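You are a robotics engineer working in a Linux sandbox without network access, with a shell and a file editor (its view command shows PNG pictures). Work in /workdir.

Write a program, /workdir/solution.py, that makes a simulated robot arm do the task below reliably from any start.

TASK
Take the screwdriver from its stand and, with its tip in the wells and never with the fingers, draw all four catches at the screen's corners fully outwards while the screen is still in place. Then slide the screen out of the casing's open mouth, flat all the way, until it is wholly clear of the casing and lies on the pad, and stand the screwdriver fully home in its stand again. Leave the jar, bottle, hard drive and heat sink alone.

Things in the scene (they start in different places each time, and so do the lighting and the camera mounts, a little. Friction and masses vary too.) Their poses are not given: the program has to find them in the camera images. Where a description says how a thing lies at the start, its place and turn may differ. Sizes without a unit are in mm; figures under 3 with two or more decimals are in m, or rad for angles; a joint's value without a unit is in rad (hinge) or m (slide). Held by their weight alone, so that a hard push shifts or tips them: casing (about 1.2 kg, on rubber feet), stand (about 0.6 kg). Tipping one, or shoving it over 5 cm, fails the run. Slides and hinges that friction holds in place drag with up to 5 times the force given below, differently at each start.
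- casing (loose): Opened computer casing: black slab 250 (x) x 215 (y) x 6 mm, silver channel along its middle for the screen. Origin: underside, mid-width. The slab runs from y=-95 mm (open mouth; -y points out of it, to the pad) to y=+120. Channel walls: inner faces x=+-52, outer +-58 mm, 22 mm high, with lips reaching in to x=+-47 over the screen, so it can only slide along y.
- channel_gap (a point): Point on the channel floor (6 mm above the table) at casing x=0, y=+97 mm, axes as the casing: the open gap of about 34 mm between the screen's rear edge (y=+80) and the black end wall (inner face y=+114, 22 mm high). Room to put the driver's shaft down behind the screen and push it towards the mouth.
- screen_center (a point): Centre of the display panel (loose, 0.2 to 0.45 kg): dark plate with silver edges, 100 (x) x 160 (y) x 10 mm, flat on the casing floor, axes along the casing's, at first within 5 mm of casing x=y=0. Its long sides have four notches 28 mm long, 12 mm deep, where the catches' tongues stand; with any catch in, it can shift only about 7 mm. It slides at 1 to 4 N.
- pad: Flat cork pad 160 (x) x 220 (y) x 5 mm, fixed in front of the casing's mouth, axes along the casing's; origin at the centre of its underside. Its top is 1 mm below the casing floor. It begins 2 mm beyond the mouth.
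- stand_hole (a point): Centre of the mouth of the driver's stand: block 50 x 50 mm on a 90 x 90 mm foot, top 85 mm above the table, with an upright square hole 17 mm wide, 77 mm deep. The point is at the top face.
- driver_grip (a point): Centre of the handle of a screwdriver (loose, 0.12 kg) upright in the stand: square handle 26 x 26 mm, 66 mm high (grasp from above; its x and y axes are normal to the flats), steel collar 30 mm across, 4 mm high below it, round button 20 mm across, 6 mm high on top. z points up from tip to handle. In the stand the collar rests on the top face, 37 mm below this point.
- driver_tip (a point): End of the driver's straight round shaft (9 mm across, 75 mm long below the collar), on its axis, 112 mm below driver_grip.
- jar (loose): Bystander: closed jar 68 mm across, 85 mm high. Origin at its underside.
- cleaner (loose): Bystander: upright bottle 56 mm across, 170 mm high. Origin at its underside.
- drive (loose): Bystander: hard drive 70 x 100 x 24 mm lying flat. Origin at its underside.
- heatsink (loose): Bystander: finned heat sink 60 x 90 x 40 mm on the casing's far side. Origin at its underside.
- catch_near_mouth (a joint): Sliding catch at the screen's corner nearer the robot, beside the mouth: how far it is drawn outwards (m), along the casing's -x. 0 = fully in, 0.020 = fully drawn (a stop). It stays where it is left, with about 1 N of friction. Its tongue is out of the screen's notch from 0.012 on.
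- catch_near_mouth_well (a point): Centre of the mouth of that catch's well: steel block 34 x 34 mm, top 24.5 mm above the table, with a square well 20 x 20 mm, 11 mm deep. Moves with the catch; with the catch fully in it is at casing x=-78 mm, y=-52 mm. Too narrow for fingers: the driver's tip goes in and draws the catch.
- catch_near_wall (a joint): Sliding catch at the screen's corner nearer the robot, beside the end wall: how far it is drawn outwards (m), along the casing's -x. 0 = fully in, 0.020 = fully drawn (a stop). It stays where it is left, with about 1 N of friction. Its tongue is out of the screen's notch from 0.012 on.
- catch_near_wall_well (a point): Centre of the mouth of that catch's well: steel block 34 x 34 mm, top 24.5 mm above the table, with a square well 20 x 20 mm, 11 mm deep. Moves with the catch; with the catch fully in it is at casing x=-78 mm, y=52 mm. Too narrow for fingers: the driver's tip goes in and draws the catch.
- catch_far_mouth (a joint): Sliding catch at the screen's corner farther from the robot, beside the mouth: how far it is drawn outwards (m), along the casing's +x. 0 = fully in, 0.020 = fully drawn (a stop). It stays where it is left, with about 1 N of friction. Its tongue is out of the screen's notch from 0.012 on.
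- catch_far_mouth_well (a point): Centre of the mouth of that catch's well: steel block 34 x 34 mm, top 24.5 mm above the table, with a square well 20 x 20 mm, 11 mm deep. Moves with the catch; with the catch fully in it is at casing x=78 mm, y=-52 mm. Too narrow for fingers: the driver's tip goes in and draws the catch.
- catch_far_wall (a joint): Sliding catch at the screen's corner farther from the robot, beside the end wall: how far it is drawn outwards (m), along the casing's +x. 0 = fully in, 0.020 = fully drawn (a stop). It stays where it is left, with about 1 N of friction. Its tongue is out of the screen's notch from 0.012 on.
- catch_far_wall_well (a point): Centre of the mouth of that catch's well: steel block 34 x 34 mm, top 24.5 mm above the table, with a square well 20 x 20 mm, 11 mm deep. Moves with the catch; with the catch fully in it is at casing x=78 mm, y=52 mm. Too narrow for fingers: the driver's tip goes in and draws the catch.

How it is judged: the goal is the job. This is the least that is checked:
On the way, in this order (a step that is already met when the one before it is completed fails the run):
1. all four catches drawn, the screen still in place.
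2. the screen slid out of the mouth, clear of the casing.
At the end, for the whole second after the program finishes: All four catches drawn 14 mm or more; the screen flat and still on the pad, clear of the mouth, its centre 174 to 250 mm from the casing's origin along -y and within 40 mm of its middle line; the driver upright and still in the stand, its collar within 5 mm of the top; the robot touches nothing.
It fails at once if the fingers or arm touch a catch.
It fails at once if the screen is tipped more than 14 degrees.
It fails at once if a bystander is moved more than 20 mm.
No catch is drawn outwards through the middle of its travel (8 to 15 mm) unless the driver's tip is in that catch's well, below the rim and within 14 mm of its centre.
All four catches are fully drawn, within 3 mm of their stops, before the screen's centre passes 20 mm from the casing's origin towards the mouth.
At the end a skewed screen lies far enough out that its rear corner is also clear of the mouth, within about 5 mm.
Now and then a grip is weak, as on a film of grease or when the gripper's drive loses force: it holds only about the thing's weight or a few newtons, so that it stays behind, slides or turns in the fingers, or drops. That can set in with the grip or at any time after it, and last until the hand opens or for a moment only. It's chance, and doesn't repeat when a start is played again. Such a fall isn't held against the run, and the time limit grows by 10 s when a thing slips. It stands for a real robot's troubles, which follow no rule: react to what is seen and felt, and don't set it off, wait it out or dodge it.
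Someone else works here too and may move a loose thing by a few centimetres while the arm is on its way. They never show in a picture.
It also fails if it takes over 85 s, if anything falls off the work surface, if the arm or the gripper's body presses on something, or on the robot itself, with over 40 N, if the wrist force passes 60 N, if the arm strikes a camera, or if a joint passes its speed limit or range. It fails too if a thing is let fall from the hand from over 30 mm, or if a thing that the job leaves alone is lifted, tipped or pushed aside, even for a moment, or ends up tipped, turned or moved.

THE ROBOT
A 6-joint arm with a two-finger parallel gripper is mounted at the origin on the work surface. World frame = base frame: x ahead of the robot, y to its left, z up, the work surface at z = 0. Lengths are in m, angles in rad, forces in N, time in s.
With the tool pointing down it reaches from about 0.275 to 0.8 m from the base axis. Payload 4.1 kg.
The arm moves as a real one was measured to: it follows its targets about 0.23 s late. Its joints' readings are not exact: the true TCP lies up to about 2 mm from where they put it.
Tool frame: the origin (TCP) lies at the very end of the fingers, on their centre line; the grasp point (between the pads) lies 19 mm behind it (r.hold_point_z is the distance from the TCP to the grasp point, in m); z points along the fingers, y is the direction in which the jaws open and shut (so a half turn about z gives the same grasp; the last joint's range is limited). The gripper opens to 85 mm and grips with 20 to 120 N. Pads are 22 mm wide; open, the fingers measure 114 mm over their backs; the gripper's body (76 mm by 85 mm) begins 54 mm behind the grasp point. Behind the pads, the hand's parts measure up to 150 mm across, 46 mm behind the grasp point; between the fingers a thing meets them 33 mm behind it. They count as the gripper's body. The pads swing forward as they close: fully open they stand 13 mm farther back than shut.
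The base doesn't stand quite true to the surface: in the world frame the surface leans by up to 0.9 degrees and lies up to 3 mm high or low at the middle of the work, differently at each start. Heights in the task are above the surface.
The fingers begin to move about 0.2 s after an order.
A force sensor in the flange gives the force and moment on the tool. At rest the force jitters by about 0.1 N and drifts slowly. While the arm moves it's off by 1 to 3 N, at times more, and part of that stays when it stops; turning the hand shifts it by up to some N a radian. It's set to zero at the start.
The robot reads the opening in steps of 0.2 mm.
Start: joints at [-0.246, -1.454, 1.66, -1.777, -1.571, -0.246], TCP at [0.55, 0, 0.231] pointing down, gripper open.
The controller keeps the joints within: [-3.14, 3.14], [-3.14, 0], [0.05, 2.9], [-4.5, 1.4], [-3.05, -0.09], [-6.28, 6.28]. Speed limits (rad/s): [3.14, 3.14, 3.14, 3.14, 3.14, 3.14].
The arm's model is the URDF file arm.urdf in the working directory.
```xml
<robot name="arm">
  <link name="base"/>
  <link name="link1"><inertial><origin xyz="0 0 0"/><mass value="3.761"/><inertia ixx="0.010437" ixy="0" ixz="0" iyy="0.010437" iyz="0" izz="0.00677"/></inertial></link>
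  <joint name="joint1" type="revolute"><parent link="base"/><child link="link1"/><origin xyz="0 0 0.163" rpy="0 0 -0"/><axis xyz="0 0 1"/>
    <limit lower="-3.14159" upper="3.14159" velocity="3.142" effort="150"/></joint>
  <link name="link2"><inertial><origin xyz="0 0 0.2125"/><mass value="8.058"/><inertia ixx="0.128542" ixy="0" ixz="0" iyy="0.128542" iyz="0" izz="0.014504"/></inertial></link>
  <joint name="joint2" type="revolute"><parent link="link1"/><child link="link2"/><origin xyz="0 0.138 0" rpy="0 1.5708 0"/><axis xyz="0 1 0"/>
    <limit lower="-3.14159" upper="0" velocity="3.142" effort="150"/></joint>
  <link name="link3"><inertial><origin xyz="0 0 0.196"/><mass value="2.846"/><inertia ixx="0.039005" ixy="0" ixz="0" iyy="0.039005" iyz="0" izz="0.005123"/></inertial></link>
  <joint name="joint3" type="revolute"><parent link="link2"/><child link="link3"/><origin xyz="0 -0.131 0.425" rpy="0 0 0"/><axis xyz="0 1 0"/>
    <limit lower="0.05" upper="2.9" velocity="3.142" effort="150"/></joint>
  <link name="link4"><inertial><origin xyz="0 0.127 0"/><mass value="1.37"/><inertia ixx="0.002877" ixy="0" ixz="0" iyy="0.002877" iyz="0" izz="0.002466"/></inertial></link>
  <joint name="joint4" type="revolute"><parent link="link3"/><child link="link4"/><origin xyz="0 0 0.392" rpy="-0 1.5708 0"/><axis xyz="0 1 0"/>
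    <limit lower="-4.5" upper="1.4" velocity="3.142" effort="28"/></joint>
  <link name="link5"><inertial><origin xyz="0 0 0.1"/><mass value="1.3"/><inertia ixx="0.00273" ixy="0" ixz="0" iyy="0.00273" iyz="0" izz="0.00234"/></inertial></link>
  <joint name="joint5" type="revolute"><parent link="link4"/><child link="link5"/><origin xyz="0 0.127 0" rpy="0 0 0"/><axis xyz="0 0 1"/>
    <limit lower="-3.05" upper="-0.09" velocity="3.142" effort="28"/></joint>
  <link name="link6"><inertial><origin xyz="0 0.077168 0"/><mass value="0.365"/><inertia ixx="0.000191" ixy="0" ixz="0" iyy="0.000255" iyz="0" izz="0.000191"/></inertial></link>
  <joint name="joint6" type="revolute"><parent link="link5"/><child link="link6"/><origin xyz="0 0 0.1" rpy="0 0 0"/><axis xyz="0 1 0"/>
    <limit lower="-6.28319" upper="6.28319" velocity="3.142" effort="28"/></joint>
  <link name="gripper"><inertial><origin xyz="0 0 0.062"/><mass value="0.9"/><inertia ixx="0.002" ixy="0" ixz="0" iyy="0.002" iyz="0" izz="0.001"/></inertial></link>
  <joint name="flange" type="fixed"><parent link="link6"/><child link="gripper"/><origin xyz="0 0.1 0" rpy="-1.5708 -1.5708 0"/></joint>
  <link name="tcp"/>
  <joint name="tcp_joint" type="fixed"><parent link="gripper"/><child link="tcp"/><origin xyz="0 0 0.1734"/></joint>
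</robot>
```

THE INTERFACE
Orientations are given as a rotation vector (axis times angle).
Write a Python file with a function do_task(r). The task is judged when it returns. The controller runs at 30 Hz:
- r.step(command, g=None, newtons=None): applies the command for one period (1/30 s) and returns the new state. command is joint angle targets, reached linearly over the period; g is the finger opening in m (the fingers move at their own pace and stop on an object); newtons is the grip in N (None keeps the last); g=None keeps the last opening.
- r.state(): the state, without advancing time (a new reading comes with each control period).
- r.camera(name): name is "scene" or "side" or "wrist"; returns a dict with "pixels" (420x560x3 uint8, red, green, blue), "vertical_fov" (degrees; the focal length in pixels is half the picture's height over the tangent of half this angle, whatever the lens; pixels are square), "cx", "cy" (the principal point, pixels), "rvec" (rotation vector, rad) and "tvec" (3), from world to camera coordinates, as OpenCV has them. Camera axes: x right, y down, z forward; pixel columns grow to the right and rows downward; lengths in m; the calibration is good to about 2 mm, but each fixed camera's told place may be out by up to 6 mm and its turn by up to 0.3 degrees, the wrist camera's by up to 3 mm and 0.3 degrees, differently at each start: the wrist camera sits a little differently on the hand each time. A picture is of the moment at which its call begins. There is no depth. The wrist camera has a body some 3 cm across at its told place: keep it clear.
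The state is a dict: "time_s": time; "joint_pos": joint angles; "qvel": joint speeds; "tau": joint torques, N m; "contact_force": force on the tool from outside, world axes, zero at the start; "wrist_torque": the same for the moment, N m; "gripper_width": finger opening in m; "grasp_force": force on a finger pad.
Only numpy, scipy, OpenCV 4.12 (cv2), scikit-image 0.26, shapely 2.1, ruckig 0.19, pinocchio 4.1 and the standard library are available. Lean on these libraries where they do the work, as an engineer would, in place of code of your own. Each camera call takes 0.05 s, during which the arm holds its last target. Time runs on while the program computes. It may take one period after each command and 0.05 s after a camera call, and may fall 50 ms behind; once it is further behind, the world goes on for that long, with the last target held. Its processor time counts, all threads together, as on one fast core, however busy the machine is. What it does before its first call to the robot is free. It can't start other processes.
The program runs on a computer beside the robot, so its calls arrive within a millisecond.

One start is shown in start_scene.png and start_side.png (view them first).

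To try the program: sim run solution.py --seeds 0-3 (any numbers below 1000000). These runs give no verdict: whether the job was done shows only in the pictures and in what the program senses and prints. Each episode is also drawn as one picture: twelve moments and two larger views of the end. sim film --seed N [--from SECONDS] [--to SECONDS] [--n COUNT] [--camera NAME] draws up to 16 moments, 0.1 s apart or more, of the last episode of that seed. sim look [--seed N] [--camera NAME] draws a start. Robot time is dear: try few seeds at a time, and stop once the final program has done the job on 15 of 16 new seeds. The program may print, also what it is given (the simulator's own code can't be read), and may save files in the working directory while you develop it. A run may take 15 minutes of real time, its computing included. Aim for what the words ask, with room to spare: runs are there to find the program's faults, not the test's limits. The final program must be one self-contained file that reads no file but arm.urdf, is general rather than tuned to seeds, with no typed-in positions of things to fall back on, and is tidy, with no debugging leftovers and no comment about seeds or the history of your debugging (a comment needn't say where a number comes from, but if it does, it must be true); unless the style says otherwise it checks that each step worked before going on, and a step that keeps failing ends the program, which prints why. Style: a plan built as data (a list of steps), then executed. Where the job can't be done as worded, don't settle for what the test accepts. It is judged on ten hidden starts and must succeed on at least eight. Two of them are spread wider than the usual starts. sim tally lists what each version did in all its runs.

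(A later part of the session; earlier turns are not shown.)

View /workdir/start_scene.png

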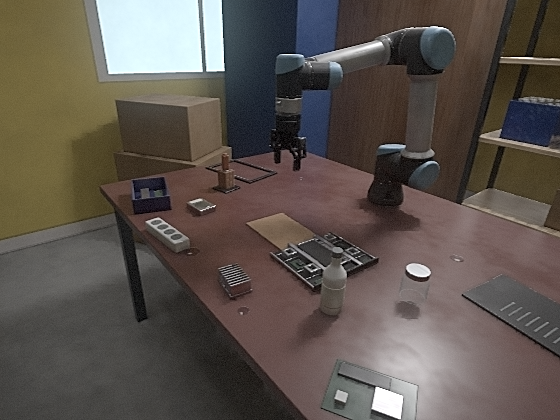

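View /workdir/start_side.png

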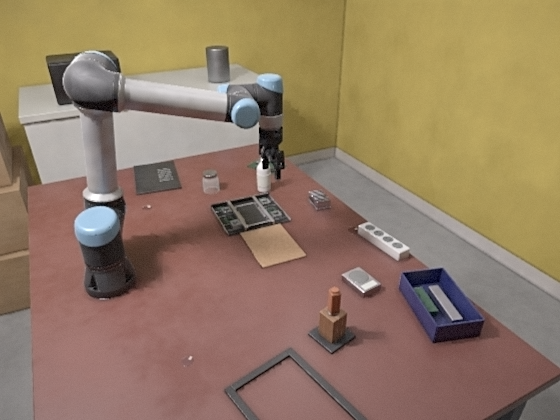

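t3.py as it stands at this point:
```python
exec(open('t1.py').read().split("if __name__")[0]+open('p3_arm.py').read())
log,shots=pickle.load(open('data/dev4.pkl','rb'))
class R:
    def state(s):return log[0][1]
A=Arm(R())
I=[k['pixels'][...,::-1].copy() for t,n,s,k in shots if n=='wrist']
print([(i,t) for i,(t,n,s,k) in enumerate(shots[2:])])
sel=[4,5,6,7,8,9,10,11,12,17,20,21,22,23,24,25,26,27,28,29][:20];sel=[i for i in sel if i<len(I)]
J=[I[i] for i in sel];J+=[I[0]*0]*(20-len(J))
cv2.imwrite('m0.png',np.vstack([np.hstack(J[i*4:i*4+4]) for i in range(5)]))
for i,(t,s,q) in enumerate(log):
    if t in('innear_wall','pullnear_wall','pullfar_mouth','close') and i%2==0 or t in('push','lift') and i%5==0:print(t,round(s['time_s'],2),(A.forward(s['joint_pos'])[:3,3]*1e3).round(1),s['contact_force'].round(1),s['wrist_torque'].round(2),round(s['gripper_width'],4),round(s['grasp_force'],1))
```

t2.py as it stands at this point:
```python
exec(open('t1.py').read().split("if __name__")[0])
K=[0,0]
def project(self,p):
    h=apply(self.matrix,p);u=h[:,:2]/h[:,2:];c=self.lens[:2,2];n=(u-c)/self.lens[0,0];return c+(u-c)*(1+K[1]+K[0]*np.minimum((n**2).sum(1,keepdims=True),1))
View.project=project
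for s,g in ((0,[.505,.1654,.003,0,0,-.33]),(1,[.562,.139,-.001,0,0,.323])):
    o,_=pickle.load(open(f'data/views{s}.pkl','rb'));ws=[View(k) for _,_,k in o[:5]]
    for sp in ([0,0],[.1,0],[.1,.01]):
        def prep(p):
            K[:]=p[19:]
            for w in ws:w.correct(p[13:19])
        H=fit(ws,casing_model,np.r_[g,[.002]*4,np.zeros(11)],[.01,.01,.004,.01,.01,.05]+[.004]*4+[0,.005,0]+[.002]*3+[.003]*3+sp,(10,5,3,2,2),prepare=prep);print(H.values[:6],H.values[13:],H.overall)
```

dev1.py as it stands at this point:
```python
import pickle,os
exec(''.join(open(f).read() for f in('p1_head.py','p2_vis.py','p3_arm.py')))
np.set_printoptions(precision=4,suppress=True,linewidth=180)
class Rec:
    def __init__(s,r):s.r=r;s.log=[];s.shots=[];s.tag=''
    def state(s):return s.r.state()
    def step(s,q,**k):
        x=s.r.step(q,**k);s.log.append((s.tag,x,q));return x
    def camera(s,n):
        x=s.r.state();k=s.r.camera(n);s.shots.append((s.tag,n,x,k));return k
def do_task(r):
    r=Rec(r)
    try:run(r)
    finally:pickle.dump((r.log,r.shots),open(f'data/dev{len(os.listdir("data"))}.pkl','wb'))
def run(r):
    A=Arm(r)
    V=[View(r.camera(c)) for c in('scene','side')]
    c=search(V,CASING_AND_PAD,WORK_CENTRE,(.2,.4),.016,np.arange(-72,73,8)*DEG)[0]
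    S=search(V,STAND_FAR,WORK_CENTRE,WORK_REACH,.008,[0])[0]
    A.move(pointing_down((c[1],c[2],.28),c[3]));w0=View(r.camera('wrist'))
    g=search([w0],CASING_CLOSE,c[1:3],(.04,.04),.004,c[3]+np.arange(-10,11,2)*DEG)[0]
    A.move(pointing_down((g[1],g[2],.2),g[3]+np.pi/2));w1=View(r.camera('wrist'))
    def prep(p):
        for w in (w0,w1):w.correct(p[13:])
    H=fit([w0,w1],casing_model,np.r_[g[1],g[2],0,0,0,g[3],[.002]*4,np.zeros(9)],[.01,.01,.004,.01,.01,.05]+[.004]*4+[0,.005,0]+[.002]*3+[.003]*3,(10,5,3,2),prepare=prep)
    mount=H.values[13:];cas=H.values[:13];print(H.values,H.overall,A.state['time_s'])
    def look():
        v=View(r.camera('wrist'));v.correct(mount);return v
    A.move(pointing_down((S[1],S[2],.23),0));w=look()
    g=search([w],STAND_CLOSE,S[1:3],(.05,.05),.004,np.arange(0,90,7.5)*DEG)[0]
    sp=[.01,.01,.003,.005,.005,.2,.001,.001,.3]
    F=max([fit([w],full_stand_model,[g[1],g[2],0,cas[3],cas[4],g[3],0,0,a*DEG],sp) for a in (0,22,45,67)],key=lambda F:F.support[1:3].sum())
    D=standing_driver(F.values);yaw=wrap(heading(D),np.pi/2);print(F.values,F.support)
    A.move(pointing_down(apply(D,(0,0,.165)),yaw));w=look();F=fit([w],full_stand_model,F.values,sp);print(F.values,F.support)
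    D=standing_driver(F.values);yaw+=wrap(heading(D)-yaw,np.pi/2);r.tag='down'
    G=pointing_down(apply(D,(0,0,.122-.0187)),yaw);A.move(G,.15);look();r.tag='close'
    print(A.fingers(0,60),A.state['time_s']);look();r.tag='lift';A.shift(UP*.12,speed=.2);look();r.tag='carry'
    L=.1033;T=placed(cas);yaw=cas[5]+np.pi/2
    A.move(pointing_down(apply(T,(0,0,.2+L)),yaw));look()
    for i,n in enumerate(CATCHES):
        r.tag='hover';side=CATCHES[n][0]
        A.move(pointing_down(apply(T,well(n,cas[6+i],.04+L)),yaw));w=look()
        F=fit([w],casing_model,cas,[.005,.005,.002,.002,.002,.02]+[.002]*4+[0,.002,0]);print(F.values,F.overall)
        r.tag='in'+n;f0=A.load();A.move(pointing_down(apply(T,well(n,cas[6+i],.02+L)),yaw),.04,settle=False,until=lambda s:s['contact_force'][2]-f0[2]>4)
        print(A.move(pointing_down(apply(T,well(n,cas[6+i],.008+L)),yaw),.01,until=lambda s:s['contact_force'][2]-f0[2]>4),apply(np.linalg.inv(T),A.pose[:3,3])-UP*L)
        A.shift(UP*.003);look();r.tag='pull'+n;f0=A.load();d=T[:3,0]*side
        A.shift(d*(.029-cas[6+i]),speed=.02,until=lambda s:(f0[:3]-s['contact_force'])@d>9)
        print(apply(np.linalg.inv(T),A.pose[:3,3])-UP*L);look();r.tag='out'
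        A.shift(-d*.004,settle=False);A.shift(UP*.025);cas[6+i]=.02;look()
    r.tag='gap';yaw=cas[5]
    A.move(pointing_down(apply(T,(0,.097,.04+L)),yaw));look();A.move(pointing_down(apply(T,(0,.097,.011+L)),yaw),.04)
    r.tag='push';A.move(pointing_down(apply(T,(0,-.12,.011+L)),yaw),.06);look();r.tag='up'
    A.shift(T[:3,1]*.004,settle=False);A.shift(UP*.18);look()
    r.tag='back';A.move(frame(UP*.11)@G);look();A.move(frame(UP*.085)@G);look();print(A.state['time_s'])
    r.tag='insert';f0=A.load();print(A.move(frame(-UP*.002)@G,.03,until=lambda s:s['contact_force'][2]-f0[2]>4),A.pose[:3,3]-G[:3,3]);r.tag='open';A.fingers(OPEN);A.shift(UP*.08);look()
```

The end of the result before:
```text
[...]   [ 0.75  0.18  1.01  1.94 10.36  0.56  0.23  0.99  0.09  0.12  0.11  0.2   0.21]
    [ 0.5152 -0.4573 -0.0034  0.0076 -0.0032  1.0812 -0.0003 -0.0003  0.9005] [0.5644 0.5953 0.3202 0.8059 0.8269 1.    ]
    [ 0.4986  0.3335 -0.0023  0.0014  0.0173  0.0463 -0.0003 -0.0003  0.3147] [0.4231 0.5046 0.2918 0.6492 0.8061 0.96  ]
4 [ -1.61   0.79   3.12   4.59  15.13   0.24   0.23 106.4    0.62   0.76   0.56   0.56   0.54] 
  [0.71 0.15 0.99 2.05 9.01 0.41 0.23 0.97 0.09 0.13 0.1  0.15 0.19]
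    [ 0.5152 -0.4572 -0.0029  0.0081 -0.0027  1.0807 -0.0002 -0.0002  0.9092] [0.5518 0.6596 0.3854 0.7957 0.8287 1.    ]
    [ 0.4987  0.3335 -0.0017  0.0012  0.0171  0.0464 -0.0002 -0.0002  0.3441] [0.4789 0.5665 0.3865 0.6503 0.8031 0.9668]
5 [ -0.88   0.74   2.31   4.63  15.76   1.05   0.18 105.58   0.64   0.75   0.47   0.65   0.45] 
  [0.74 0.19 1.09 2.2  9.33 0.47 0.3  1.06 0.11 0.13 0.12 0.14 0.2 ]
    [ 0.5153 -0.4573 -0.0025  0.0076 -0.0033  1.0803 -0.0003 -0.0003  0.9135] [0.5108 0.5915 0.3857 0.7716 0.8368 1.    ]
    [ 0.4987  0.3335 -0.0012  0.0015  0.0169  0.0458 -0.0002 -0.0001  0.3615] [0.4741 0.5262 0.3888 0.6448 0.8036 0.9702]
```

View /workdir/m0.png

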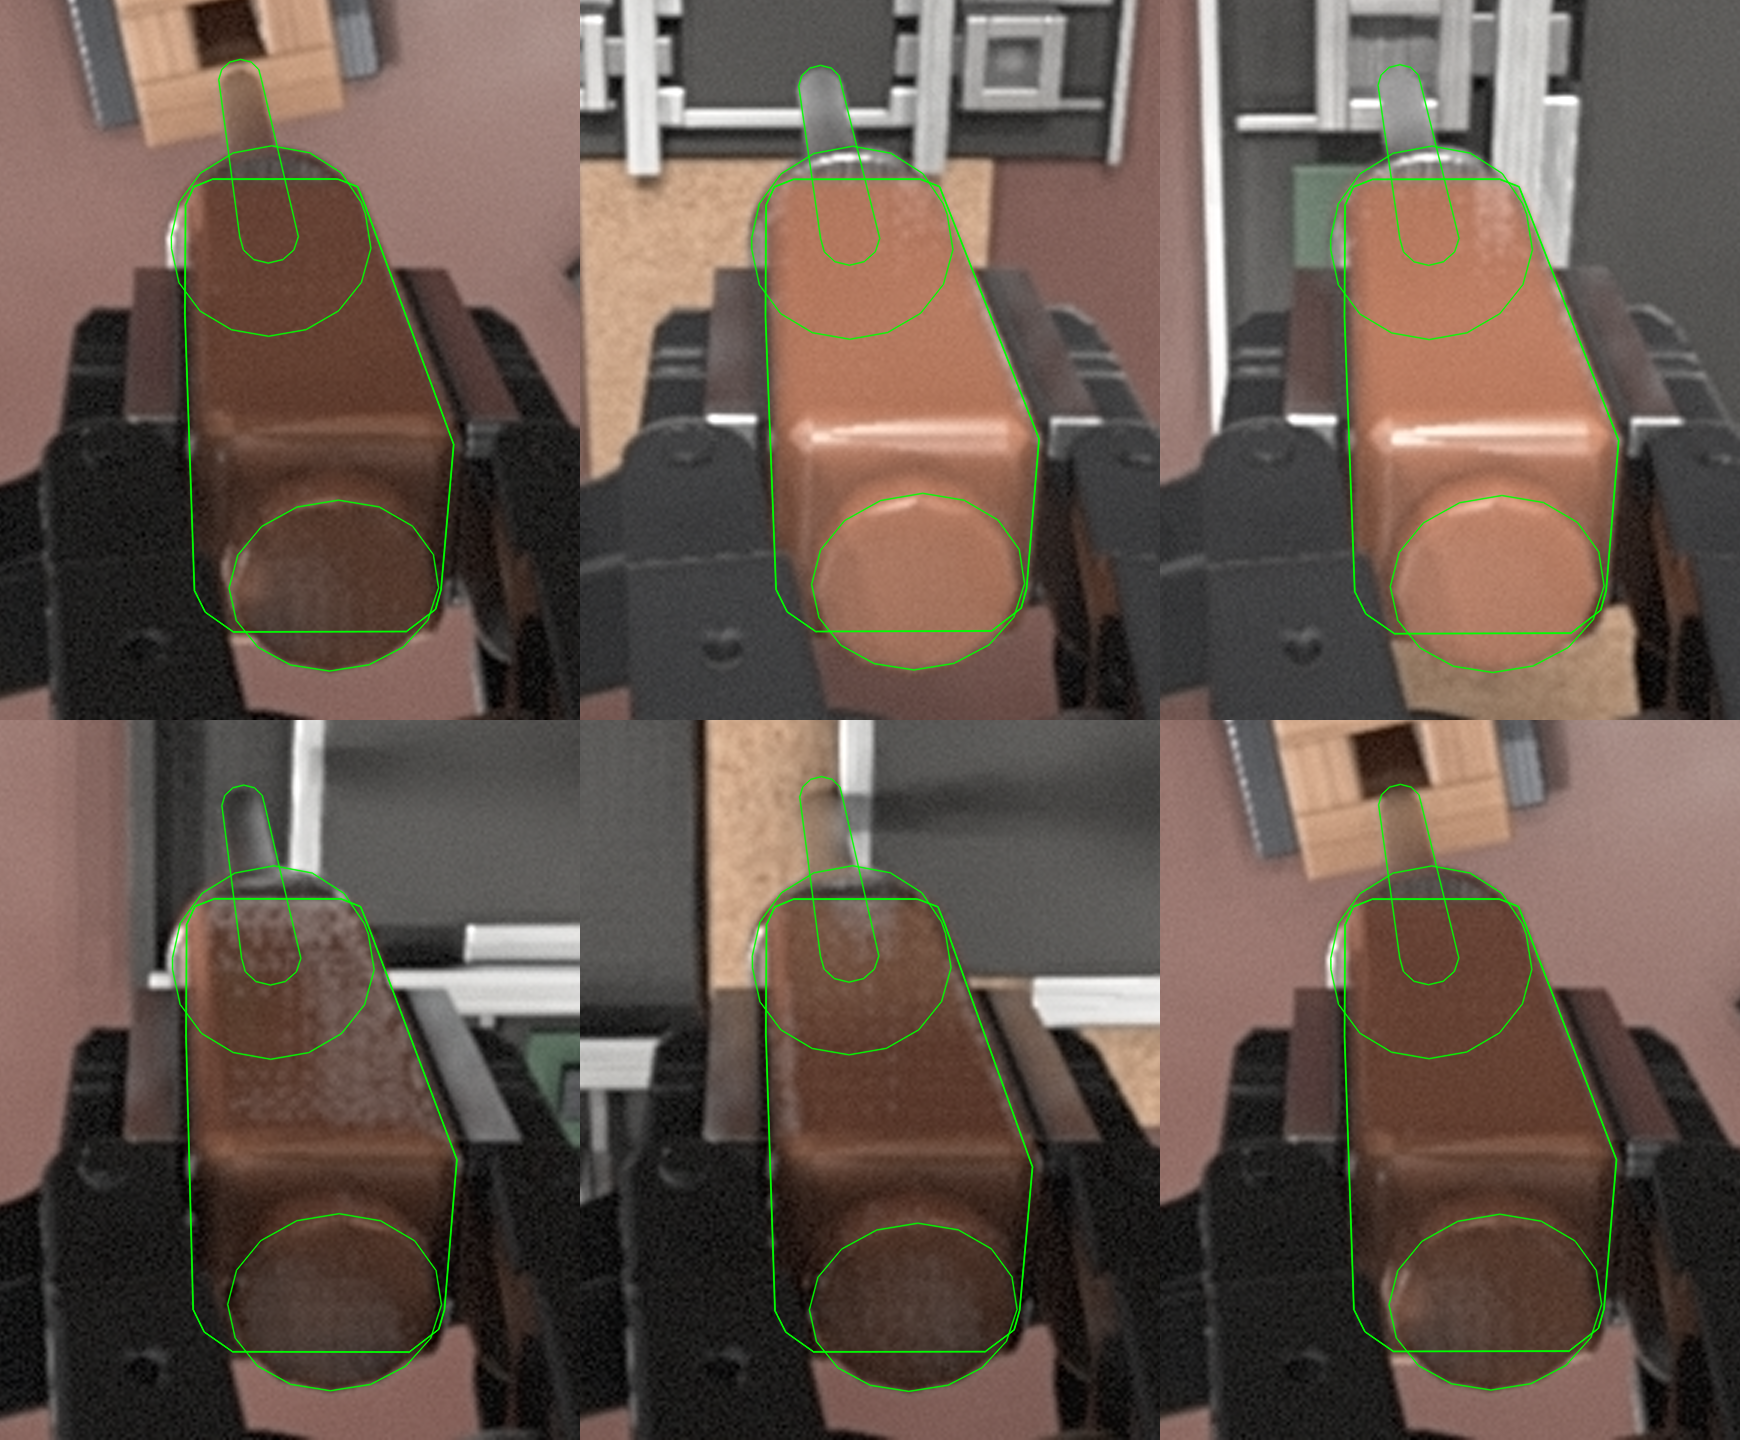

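```bash
cd /workdir; python - <<'E'
import pickle,numpy as np,cv2
log,shots=pickle.load(open('data/dev4.pkl','rb'));S=shots[2:]
def c(i,u,v,n,src=S):
    p=src[i][-1]['pixels'][v-3:v+4,u-3:u+4].reshape(-1,3).mean(0);L=p@[.3,.59,.11]+8;print(n,p.round(),((p[0]-p[1])/L).round(2),((p[1]-p[2])/L).round(2),np.degrees(np.arctan2(p[1]-p[2],p[0]-p[1])).round())
c(7,330,290,'handle');c(6,330,290,'handle');c(7,338,375,'handle');c(29,315,255,'button');c(29,315,215,'handle');c(7,245,260,'cork');c(25,400,110,'cork');c(26,400,100,'cork');c(6,295,170,'wood');c(4,280,220,'wood');c(4,300,178,'wood');c(7,100,100,'table');c(6,400,350,'table');c(6,390,130,'shadow')
for s in(0,1):
  o,_=pickle.load(open(f'data/views{s}.pkl','rb'))
  for i in(6,7,8):c(i,310,235,'button',o);c(i,305,205,'side',o)
  c(1,280,330,'cork',o)
E
sed -e "s/        A.shift(UP\*.003);look();r.tag='pull'+n/        if i==0:\n            A.shift(UP*.0008);r.tag='free';look();A.fingers(.040);look()\n            for _ in range(3):[A.step() for _ in range(5)];look()\n            print(A.fingers(0,60));look();return\n&/" dev1.py > dev2.py; sim run dev2.py --seeds 8
```

```text
handle [181. 122.  96.] 0.41 0.18 23.0
handle [99. 64. 50.] 0.44 0.17 22.0
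handle [167. 117.  95.] 0.36 0.16 24.0
button [179. 126. 104.] 0.36 0.15 23.0
handle [100.  66.  54.] 0.42 0.14 19.0
cork [210. 172. 142.] 0.2 0.16 39.0
cork [198. 162. 133.] 0.2 0.16 38.0
cork [178. 146. 121.] 0.2 0.16 38.0
wood [207. 165. 134.] 0.23 0.17 36.0
wood [194. 154. 126.] 0.23 0.17 35.0
wood [95. 70. 56.] 0.3 0.17 29.0
table [131.  98.  91.] 0.29 0.06 11.0
table [30. 29. 28.] 0.03 0.02 38.0
shadow [121.  98.  93.] 0.2 0.04 12.0
button [178. 128. 107.] 0.34 0.14 23.0
side [116.  78.  62.] 0.4 0.17 22.0
button [170. 122. 103.] 0.33 0.14 22.0
side [193. 135. 111.] 0.37 0.15 23.0
button [178. 131. 111.] 0.31 0.13 23.0
side [96. 65. 53.] 0.38 0.15 22.0
cork [184. 153. 127.] 0.19 0.15 40.0
button [124.  89.  75.] 0.33 0.13 22.0
side [94. 67. 57.] 0.33 0.12 20.0
button [205. 148. 125.] 0.33 0.13 22.0
side [185. 129. 105.] 0.37 0.16 23.0
button [125.  89.  75.] 0.33 0.13 22.0
side [106.  75.  62.] 0.34 0.14 23.0
cork [139. 108.  94.] 0.25 0.12 25.0
seed 8: ran (16.82 s, 0.11 s of it while the program computed)
  peaks (forces smoothed over 0.04 s; joint_speed as a share of its limit): {'wrist_N': 3.83, 'joint_speed': 0.63}
  printed:
    [ 0.5369  0.0862 -0.0006  0.0078  0.0092  0.2071  0.0002  0.0016  0.0015  0.002   0.     -0.0011  0.     -0.0009  0.0007  0.0004 -0.001  -0.0007  0.    ] 0.9377548423680392 2.6333
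    [ 0.459  -0.3543 -0.0038  0.0025  0.0129  1.3248  0.002  -0.0014  0.7016] [0.2696 0.4837 0.144  0.8005 0.5749 0.82  ]
    [ 0.4592 -0.3543 -0.0017  0.0033  0.003   1.3312  0.002  -0.0008  0.7169] [0.5088 0.666  0.0892 0.7205 0.6785 0.7869]
    0.026274 7.1583
    [ 0.5362  0.0868 -0.0002  0.008   0.0094  0.2073  0.0002  0.0017  0.0014  0.0015  0.     -0.0013  0.    ] 0.6824675664305687
    False [-0.0783  0.052   0.0082]
    0.0
seed 8 drawn, picture: /workdir/pics/film_6_8.png
1 run
```

```bash
cd /workdir; cat > t3.py <<'E'
exec(open('t1.py').read().split("if __name__")[0]+open('p3_arm.py').read())
log,shots=pickle.load(open(sys.argv[1],'rb'))
class R:
    def state(s):return log[0][1]
A=Arm(R())
I=[k['pixels'][...,::-1].copy() for t,n,s,k in shots if n=='wrist']
J=I[3:15];J+=[I[0]*0]*(12-len(J))
cv2.imwrite('m0.png',np.vstack([np.hstack(J[i*4:i*4+4]) for i in range(3)]))
for i,(t,s,q) in enumerate(log):
    if s['time_s']>6.8 and i%3==0:print(t,round(s['time_s'],2),(A.forward(s['joint_pos'])[:3,3]*1e3).round(1),s['contact_force'].round(1),s['wrist_torque'].round(2),round(s['gripper_width'],4),round(s['grasp_force'],1))
E
python t3.py data/dev5.pkl
```

View /workdir/m0.png

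```text
close 6.89 [ 460.8 -352.9  111.6] [ 2.1 -0.5  0.4] [-0.   -0.01  0.01] 0.0491 0.0
close 6.99 [ 460.8 -352.9  111.6] [ 2.1 -0.3  0.3] [0.01 0.01 0.01] 0.0336 0.0
close 7.09 [ 460.9 -353.   111.8] [ 1.9 -0.2  2.7] [ 0.03 -0.01 -0.01] 0.0263 58.8
lift 7.24 [ 460.9 -353.   111.8] [ 2.5 -0.2  1.7] [-0.03 -0.11  0.01] 0.0252 65.0
lift 7.34 [ 460.8 -352.9  111.8] [ 2.1 -0.4 -1.6] [ 0.01 -0.01  0.  ] 0.0259 10.3
lift 7.44 [ 460.7 -352.8  114.9] [ 1.5 -0.8 -1.9] [-0.04 -0.04  0.01] 0.0259 2.5
lift 7.54 [ 460.7 -352.8  126.5] [ 2.3 -0.3 -0.7] [0.05 0.   0.01] 0.0259 1.7
lift 7.64 [ 460.9 -353.   144.5] [ 1.4  0.3 -0.9] [ 0.06  0.02 -0.01] 0.0259 1.3
lift 7.74 [ 461.  -353.1  164.1] [ 2.3 -0.3  0.3] [-0.   -0.01 -0.  ] 0.0184 0.0
lift 7.84 [ 461.  -353.1  184. ] [ 1.   0.2 -0.2] [-0.   -0.01 -0.  ] 0.0023 0.0
lift 7.94 [ 461.  -353.1  203.9] [ 1.6 -1.2 -0.6] [ 0.   -0.01  0.01] 0.0 0.0
lift 8.04 [ 461.1 -353.2  220.7] [ 1.9 -0.5  0.4] [-0.01 -0.02  0.01] 0.0 0.0
lift 8.14 [ 461.  -353.1  229.1] [ 1.6 -0.3  0.2] [-0.   -0.02  0.01] 0.0 0.0
lift 8.24 [ 460.9 -353.   231.1] [ 2.1 -0.4 -0.3] [-0.   -0.01  0.01] 0.0 0.0
lift 8.34 [ 460.9 -352.9  231.5] [ 2.1 -0.7 -0.6] [ 0.01 -0.02 -0.01] 0.0 0.0
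carry 8.49 [ 460.9 -352.9  231.6] [ 2.1 -0.4 -0.6] [-0.01 -0.02 -0.  ] 0.0 0.0
carry 8.59 [ 461.1 -351.3  231.8] [ 1.6 -1.6 -0.5] [-0.13  0.02  0.02] 0.0 0.0
carry 8.69 [ 462.6 -342.5  233.1] [ 2.1 -2.5 -0.3] [-0.19  0.03  0.01] 0.0 0.0
carry 8.79 [ 466.4 -322.5  236.3] [ 1.7 -1.7 -0.2] [-0.21  0.03  0.03] 0.0 0.0
carry 8.89 [ 472.5 -290.1  241.6] [ 3.5 -2.  -0.8] [-0.19  0.02  0.  ] 0.0 0.0
carry 8.99 [ 480.6 -247.4  248.7] [ 3.9 -1.3 -0.2] [-0.07  0.    0.02] 0.0 0.0
carry 9.09 [ 489.4 -200.1  256.5] [ 3.1 -1.   1.5] [-0.02  0.01  0.02] 0.0 0.0
carry 9.19 [ 498.2 -151.8  264.4] [ 3.3  0.4 -1.4] [ 0.   -0.    0.05] 0.0 0.0
carry 9.29 [ 507.  -103.4  272.3] [ 5.1 -0.2  0.4] [ 0.01 -0.01  0.05] 0.0 0.0
carry 9.39 [515.8 -54.9 280.2] [ 6.1  0.  -0.2] [ 0.02 -0.01  0.05] 0.0 0.0
carry 9.49 [524.2  -8.  287.9] [ 4.3  3.3 -0.3] [ 0.13 -0.02  0.06] 0.0 0.0
carry 9.59 [531.1  31.7 294.4] [5.9 3.6 1.3] [ 0.18 -0.03  0.08] 0.0 0.0
carry 9.69 [535.8  60.2 298.9] [5.9 2.7 0.4] [ 0.2  -0.04  0.09] 0.0 0.0
carry 9.79 [538.5  76.4 301.5] [6.5 2.7 0.8] [ 0.18 -0.03  0.09] 0.0 0.0
carry 9.89 [539.4  82.3 302.4] [ 6.1  2.  -0.1] [ 0.08 -0.02  0.09] 0.0 0.0
carry 9.99 [539.6  83.5 302.6] [ 5.9  1.7 -0.2] [ 0.02 -0.02  0.08] 0.0 0.0
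hover 10.14 [539.7  83.8 302.6] [6.  1.7 0.3] [ 0.02 -0.01  0.08] 0.0 0.0
hover 10.24 [538.9  84.2 301.2] [6.7 1.7 0.8] [-0.02 -0.05  0.07] 0.0 0.0
hover 10.34 [534.8  85.9 293.6] [7.2 1.6 1.6] [-0.04 -0.09  0.09] 0.0 0.0
hover 10.44 [525.1  89.9 275.9] [6.7 1.7 1.6] [-0.04 -0.09  0.09] 0.0 0.0
hover 10.54 [509.9  96.2 248.3] [6.  2.4 0.7] [-0.03 -0.04  0.09] 0.0 0.0
hover 10.64 [491.7 103.7 215.3] [6.1 2.  0.5] [0.01 0.01 0.08] 0.0 0.0
hover 10.74 [474.1 110.7 184.2] [ 5.8  1.5 -0.4] [0.02 0.09 0.09] 0.0 0.0
hover 10.84 [461.  115.9 161.4] [ 4.5  2.  -1. ] [0.04 0.11 0.09] 0.0 0.0
hover 10.94 [453.8 118.7 148.9] [ 4.6  2.2 -0.9] [0.02 0.08 0.1 ] 0.0 0.0
hover 11.04 [451.5 119.7 144.8] [ 5.7  2.4 -0.1] [0.01 0.02 0.08] 0.0 0.0
hover 11.14 [451.1 119.8 144. ] [ 6.2  2.  -0.1] [0.   0.01 0.08] 0.0 0.0
innear_wall 11.29 [451.  119.9 143.8] [6.1 2.1 0.1] [-0.01  0.    0.08] 0.0 0.0
innear_wall 11.39 [451.  119.9 143.8] [6.2 2.1 0.1] [-0.01  0.01  0.08] 0.0 0.0
innear_wall 11.49 [451.  119.9 143.2] [6.5 1.9 0.5] [0.   0.   0.09] 0.0 0.0
innear_wall 11.59 [451.  119.9 140.4] [6.1 2.  0.6] [-0.    0.01  0.09] 0.0 0.0
innear_wall 11.69 [450.9 119.9 136.6] [5.8 1.7 0.2] [-0.01 -0.    0.08] 0.0 0.0
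innear_wall 11.79 [450.9 120.  132.6] [6.  1.6 0.8] [-0.01  0.01  0.09] 0.0 0.0
innear_wall 11.89 [450.9 120.  128.6] [6.1 1.8 0.4] [ 0.   -0.    0.08] 0.0 0.0
innear_wall 11.99 [450.8 120.  125.2] [ 5.9  2.1 -0.3] [-0.    0.01  0.07] 0.0 0.0
innear_wall 12.09 [450.8 120.  123.9] [ 5.9  1.9 -0.1] [-0.    0.01  0.07] 0.0 0.0
innear_wall 12.19 [450.8 120.1 123. ] [5.7 1.7 0.1] [0.   0.   0.07] 0.0 0.0
innear_wall 12.29 [450.8 120.1 122. ] [6.1 1.8 0.5] [-0.01  0.01  0.08] 0.0 0.0
innear_wall 12.39 [450.8 120.1 121. ] [6.2 1.8 0.4] [-0.01  0.01  0.09] 0.0 0.0
innear_wall 12.49 [450.8 120.1 120. ] [6.3 1.9 0.4] [-0.01  0.01  0.07] 0.0 0.0
innear_wall 12.59 [450.7 120.1 119. ] [6.3 1.8 0.3] [-0.    0.01  0.1 ] 0.0 0.0
innear_wall 12.69 [450.7 120.1 118. ] [6.  2.  0.5] [-0.    0.01  0.08] 0.0 0.0
innear_wall 12.79 [450.7 120.1 117. ] [6.2 1.8 0.5] [-0.    0.01  0.08] 0.0 0.0
innear_wall 12.89 [450.7 120.1 116. ] [6.  2.  0.1] [0.   0.01 0.08] 0.0 0.0
innear_wall 12.99 [450.7 120.1 115. ] [ 6.2  2.  -0.1] [-0.01  0.01  0.1 ] 0.0 0.0
innear_wall 13.09 [450.7 120.1 114. ] [6.1 2.1 0. ] [0.01 0.01 0.09] 0.0 0.0
innear_wall 13.19 [450.7 120.1 113. ] [6.1 2.1 0. ] [ 0.   -0.    0.08] 0.0 0.0
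innear_wall 13.29 [450.7 120.1 112.1] [6.1 2.3 0.2] [-0.    0.01  0.08] 0.0 0.0
innear_wall 13.39 [450.7 120.1 111.8] [6.  1.9 0.2] [-0.01  0.01  0.09] 0.0 0.0
innear_wall 13.49 [450.6 120.1 112.1] [ 6.1  1.6 -0.2] [0.   0.   0.08] 0.0 0.0
free 13.64 [450.7 120.1 112.5] [6.  1.7 0.1] [ 0.01 -0.01  0.09] 0.0 0.0
free 13.74 [450.7 120.1 112.5] [ 6.1  1.6 -0. ] [-0.01  0.01  0.08] 0.0 0.0
free 13.84 [450.7 120.1 112.6] [ 6.   2.1 -0. ] [ 0.   -0.01  0.08] 0.0084 0.0
free 13.94 [450.7 120.1 112.6] [ 6.  2. -0.] [-0.    0.    0.08] 0.0233 0.0
free 14.04 [450.7 120.1 112.6] [6.1 2.1 0.3] [0.01 0.   0.07] 0.0383 0.0
free 14.14 [450.7 120.1 112.5] [ 6.   1.9 -0.2] [0.   0.01 0.08] 0.04 0.0
free 14.29 [450.7 120.1 112.6] [ 6.2  2.  -0.1] [-0.    0.01  0.07] 0.04 0.0
free 14.39 [450.7 120.1 112.5] [ 5.9  1.8 -0.1] [-0.    0.01  0.1 ] 0.04 0.0
free 14.54 [450.7 120.1 112.5] [5.9 2.1 0. ] [0.01 0.   0.08] 0.04 0.0
free 14.69 [450.7 120.1 112.5] [6.2 1.7 0.1] [-0.   -0.01  0.09] 0.04 0.0
free 14.79 [450.7 120.1 112.6] [ 5.9  2.1 -0.1] [-0.   -0.    0.08] 0.04 0.0
free 14.94 [450.7 120.1 112.6] [5.9 2.1 0.1] [-0.    0.    0.08] 0.04 0.0
free 15.04 [450.7 120.1 112.6] [6.2 2.  0.2] [-0.01 -0.01  0.08] 0.04 0.0
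free 15.14 [450.7 120.1 112.6] [ 6.2  2.  -0. ] [-0.   -0.01  0.08] 0.0317 0.0
free 15.24 [450.7 120.1 112.6] [ 5.8  1.8 -0. ] [ 0.01 -0.    0.1 ] 0.0167 0.0
free 15.34 [450.7 120.1 112.6] [6.2 2.2 0.2] [-0.   -0.01  0.08] 0.0017 0.0
free 15.44 [450.7 120.1 112.6] [ 5.9  2.1 -0. ] [ 0.01 -0.01  0.08] 0.0 0.0
```

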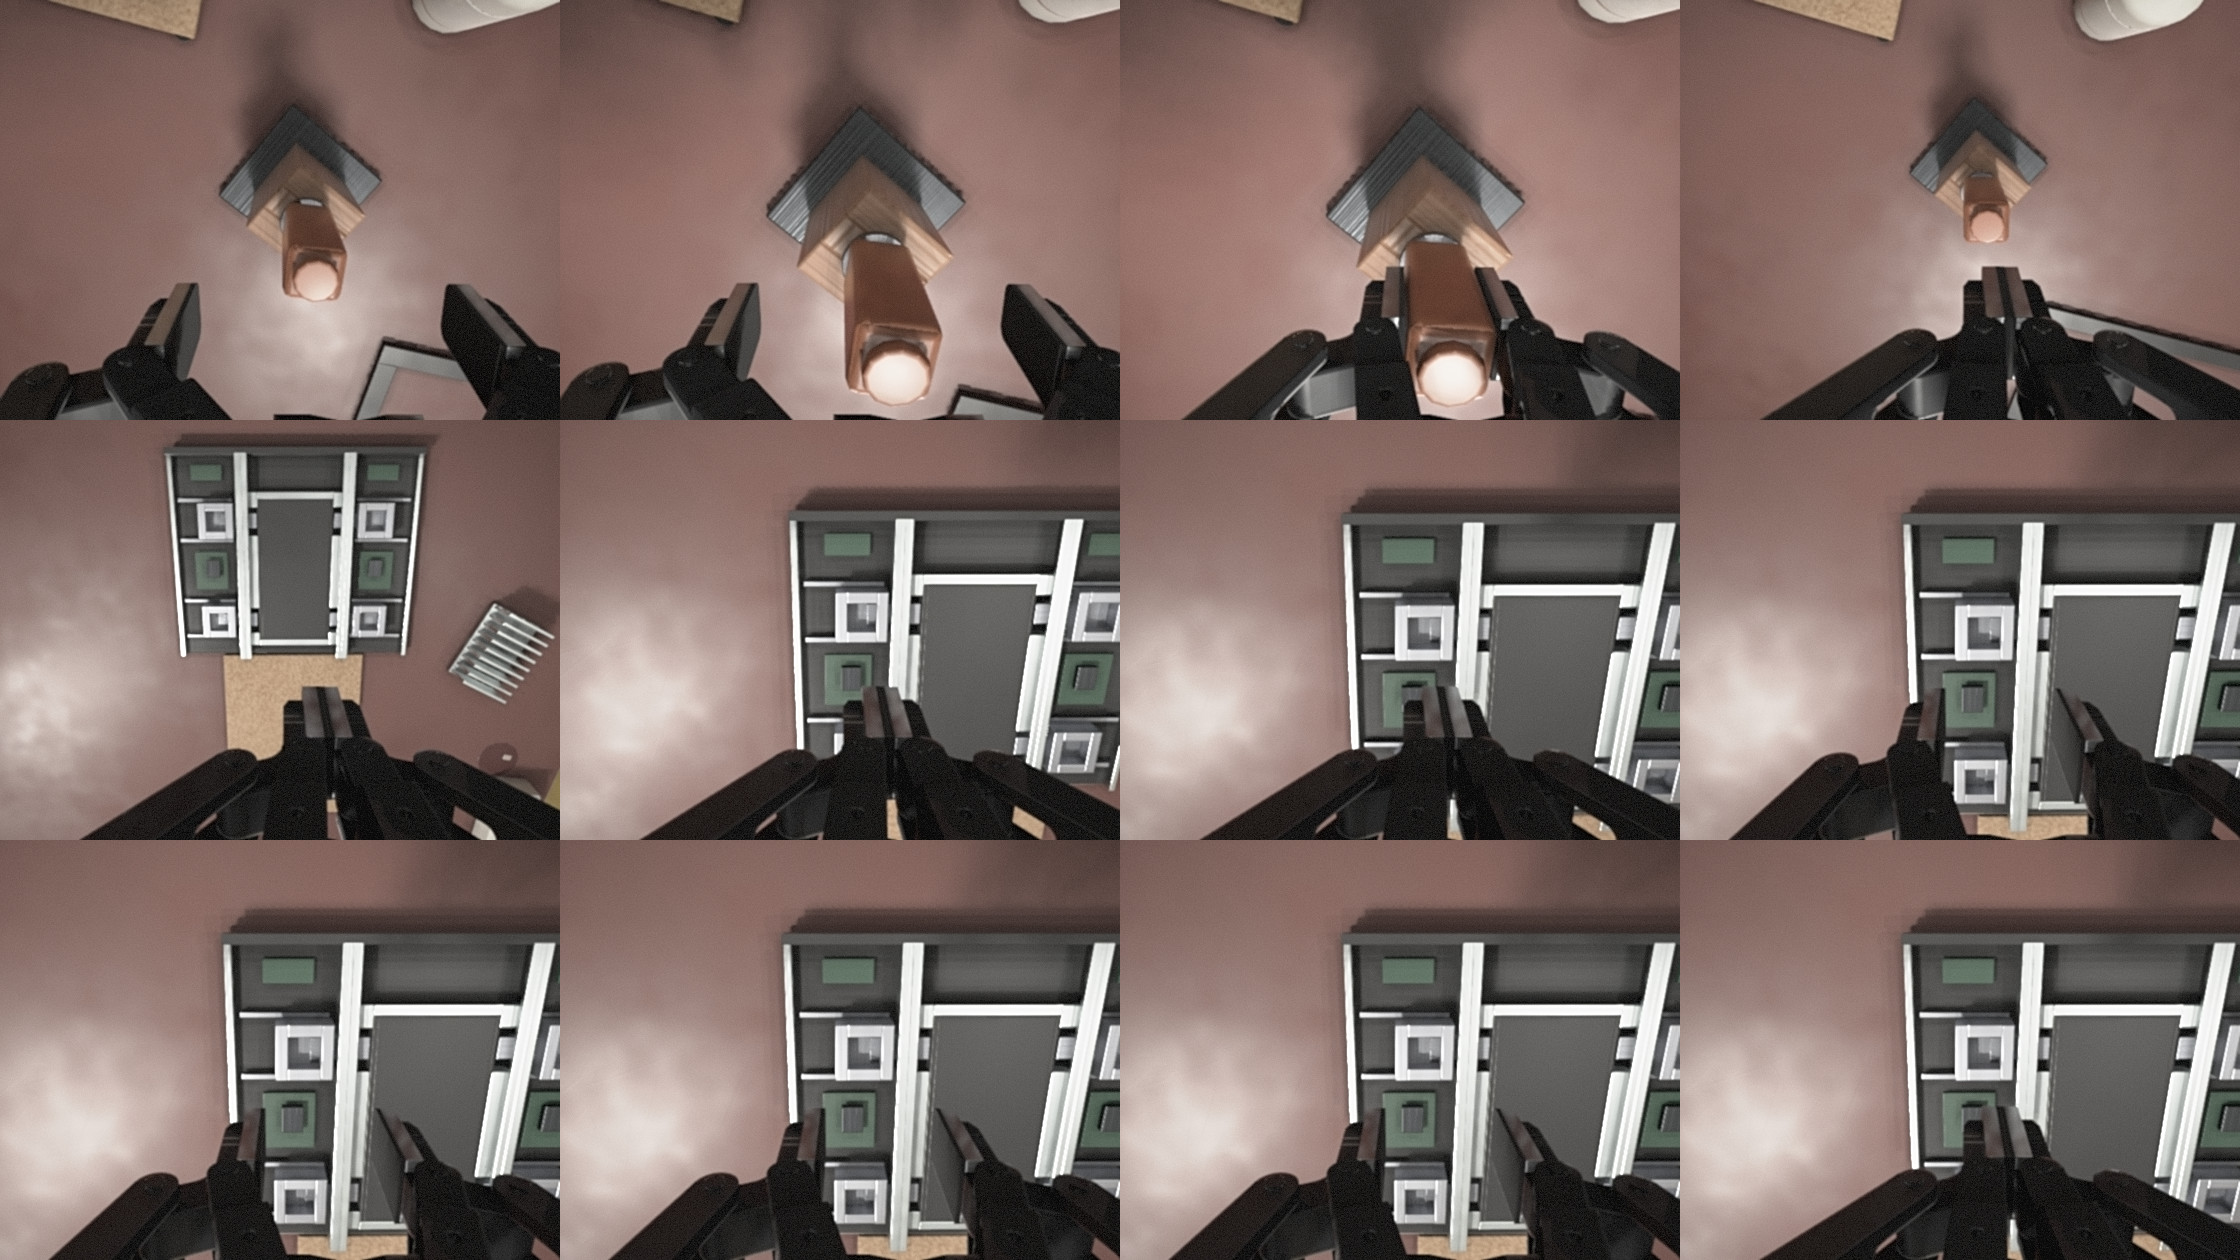

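```bash
cd /workdir; sim run dev2.py --seeds 9; python t3.py data/dev6.pkl | grep free
```

View /workdir/m0.png

```text
seed 9: ran (16.82 s, 0.11 s of it while the program computed)
  peaks (forces smoothed over 0.04 s; joint_speed as a share of its limit): {'wrist_N': 8.14, 'joint_speed': 0.63}
  printed:
    [ 0.6049  0.0997 -0.0017  0.0046  0.0125  0.2014  0.0008  0.0037  0.0002  0.0004  0.      0.0031  0.      0.0003 -0.0004  0.0003 -0.0002  0.0005  0.0001] 0.9656150887570593 2.7417
    [ 0.5177 -0.4957  0.0006  0.0025  0.0074  1.141  -0.0022 -0.0012  0.1176] [0.4076 0.4017 0.126  0.7944 0.6886 1.    ]
    [ 0.5168 -0.4958  0.0003 -0.0032  0.007   1.1436 -0.0017 -0.0005  0.2305] [0.4345 0.4131 0.2774 0.6968 0.8495 0.973 ]
    0.025752 7.3917
    [ 0.6049  0.1    -0.0028  0.0048  0.0125  0.2008  0.0009  0.0016  0.0004  0.0005  0.      0.0031  0.    ] 0.6056144373443294
    True [-0.0785  0.052   0.0121]
    0.025404
seed 9 drawn, picture: /workdir/pics/film_7_9.png
1 run
free 13.94 [518.7 134.3 115.7] [-1.8  2.5 -1.6] [-0.02 -0.01 -0.05] 0.0258 59.8
free 14.04 [518.7 134.3 115.8] [-2.   2.3 -1.5] [ 0.   -0.02 -0.06] 0.0258 59.8
free 14.14 [518.7 134.3 115.8] [-2.   2.3 -0. ] [-0.   -0.   -0.05] 0.0294 0.0
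free 14.24 [518.8 134.3 115.9] [-1.9  2.2 -0.6] [-0.03 -0.01 -0.05] 0.0398 0.0
free 14.34 [518.8 134.3 115.9] [-1.6  2.5 -0.6] [-0.01 -0.   -0.05] 0.04 0.0
free 14.49 [518.8 134.3 115.9] [-1.9  2.3 -0.3] [-0.01 -0.01 -0.06] 0.04 0.0
free 14.64 [518.8 134.3 115.9] [-1.8  2.3 -0.2] [ 0.   -0.01 -0.05] 0.04 0.0
free 14.74 [518.8 134.3 115.9] [-1.8  2.1 -0.4] [-0.01  0.01 -0.05] 0.04 0.0
free 14.89 [518.8 134.3 115.9] [-1.8  2.3 -0.4] [-0.02 -0.01 -0.05] 0.04 0.0
free 14.99 [518.8 134.3 115.9] [-1.9  2.3 -0.5] [ 0.01 -0.   -0.05] 0.04 0.0
free 15.14 [518.8 134.3 115.9] [-1.7  2.4 -0.5] [-0.    0.   -0.06] 0.04 0.0
free 15.24 [518.8 134.3 115.9] [-1.9  2.2 -0.5] [-0.01 -0.01 -0.06] 0.04 0.0
free 15.34 [518.8 134.3 115.9] [-1.7  2.2 -0.6] [ 0.   -0.02 -0.04] 0.0268 0.0
free 15.44 [518.8 134.3 116. ] [-2.3  2.   1.6] [-0.07  0.16 -0.06] 0.0254 62.4
```

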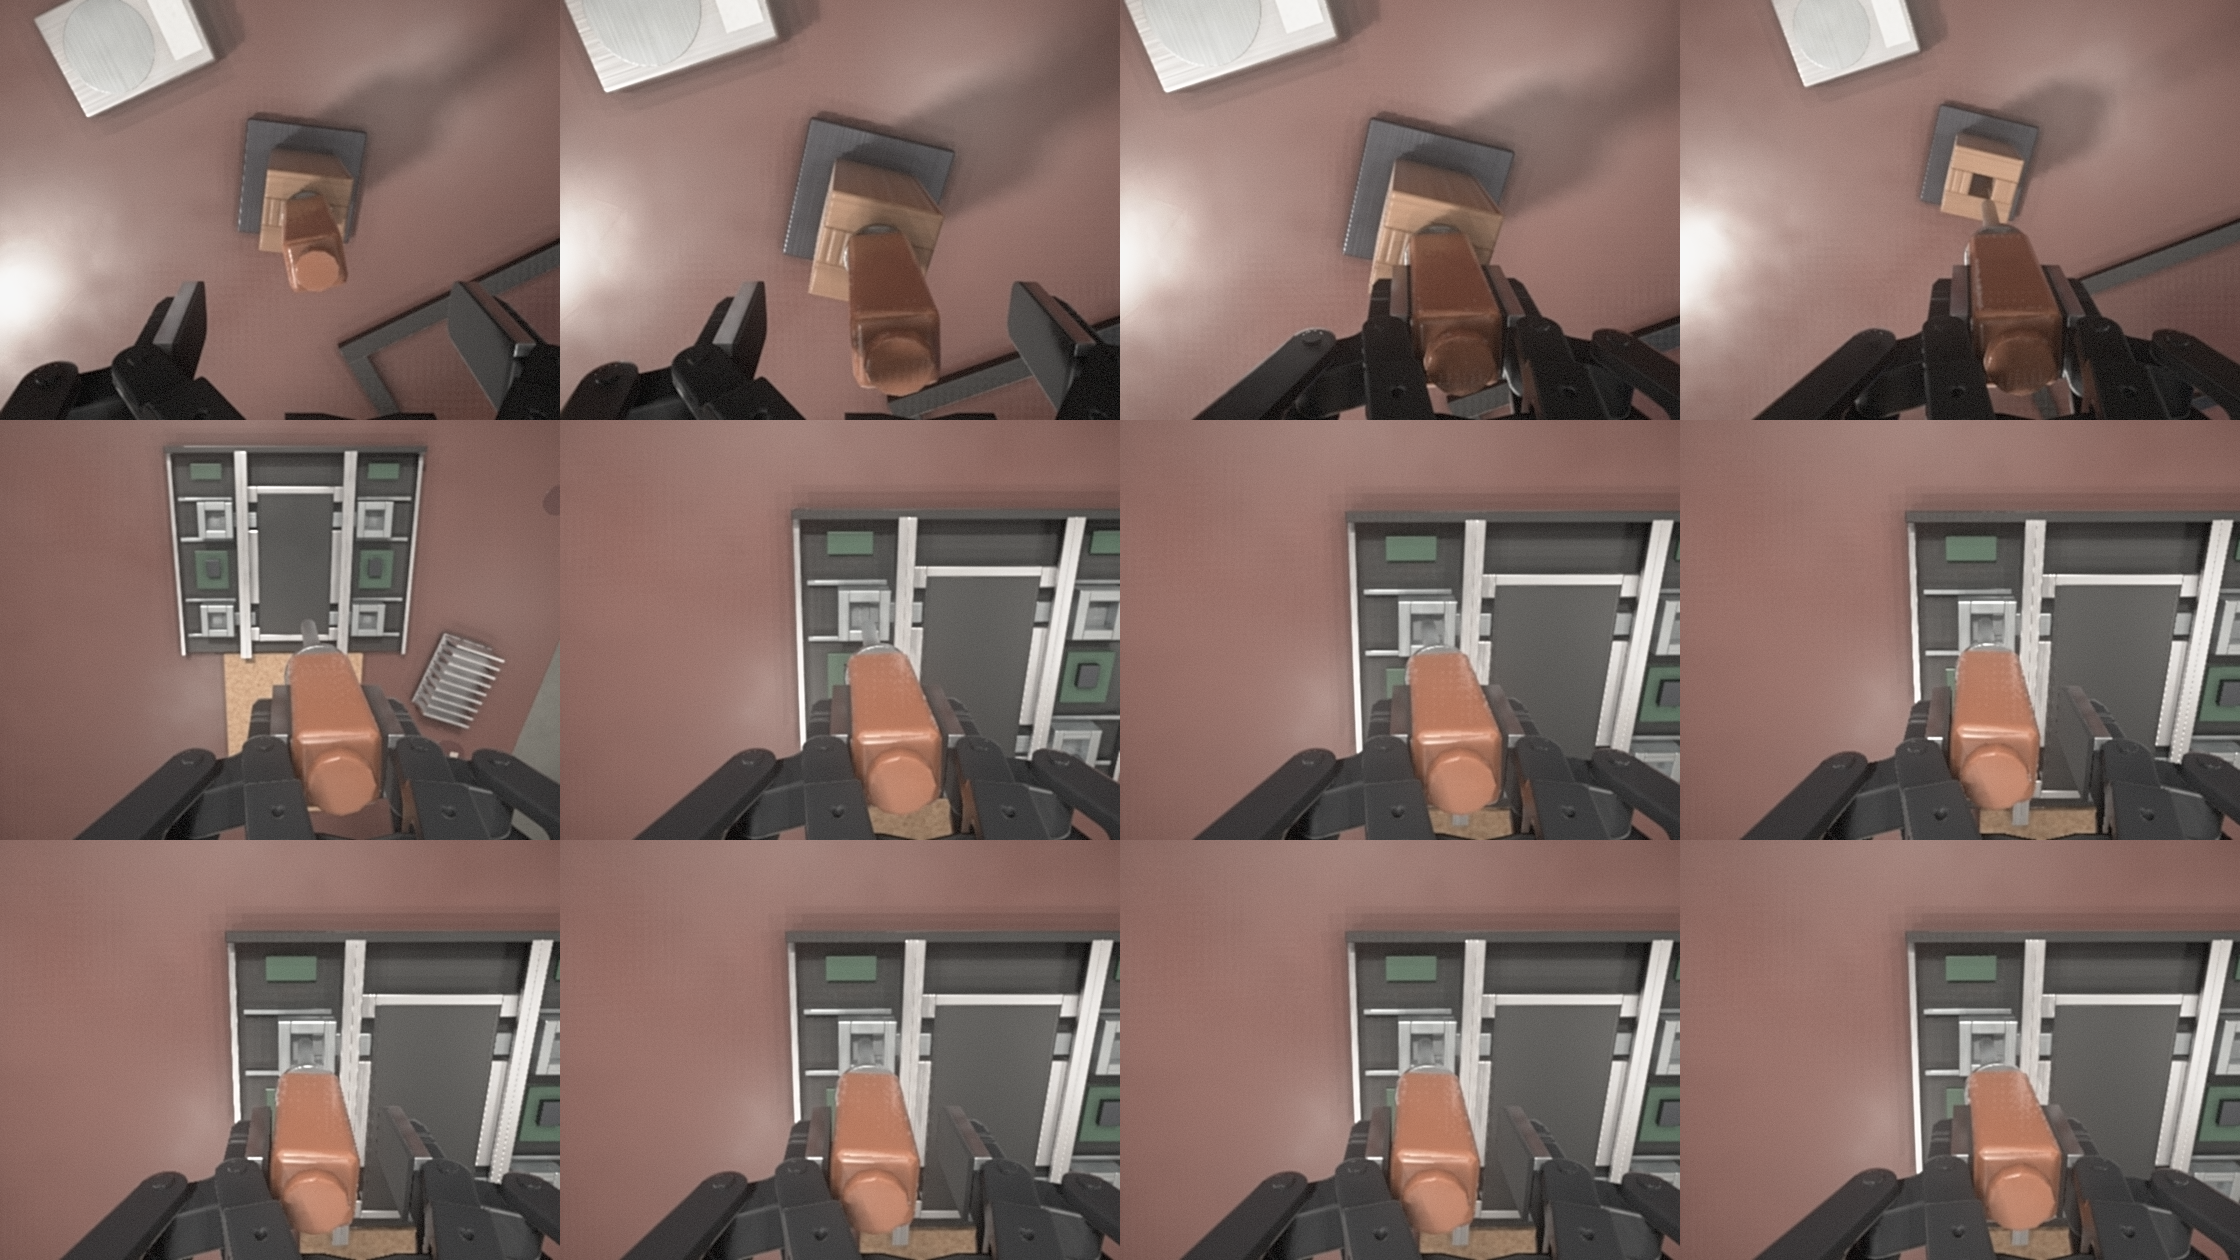

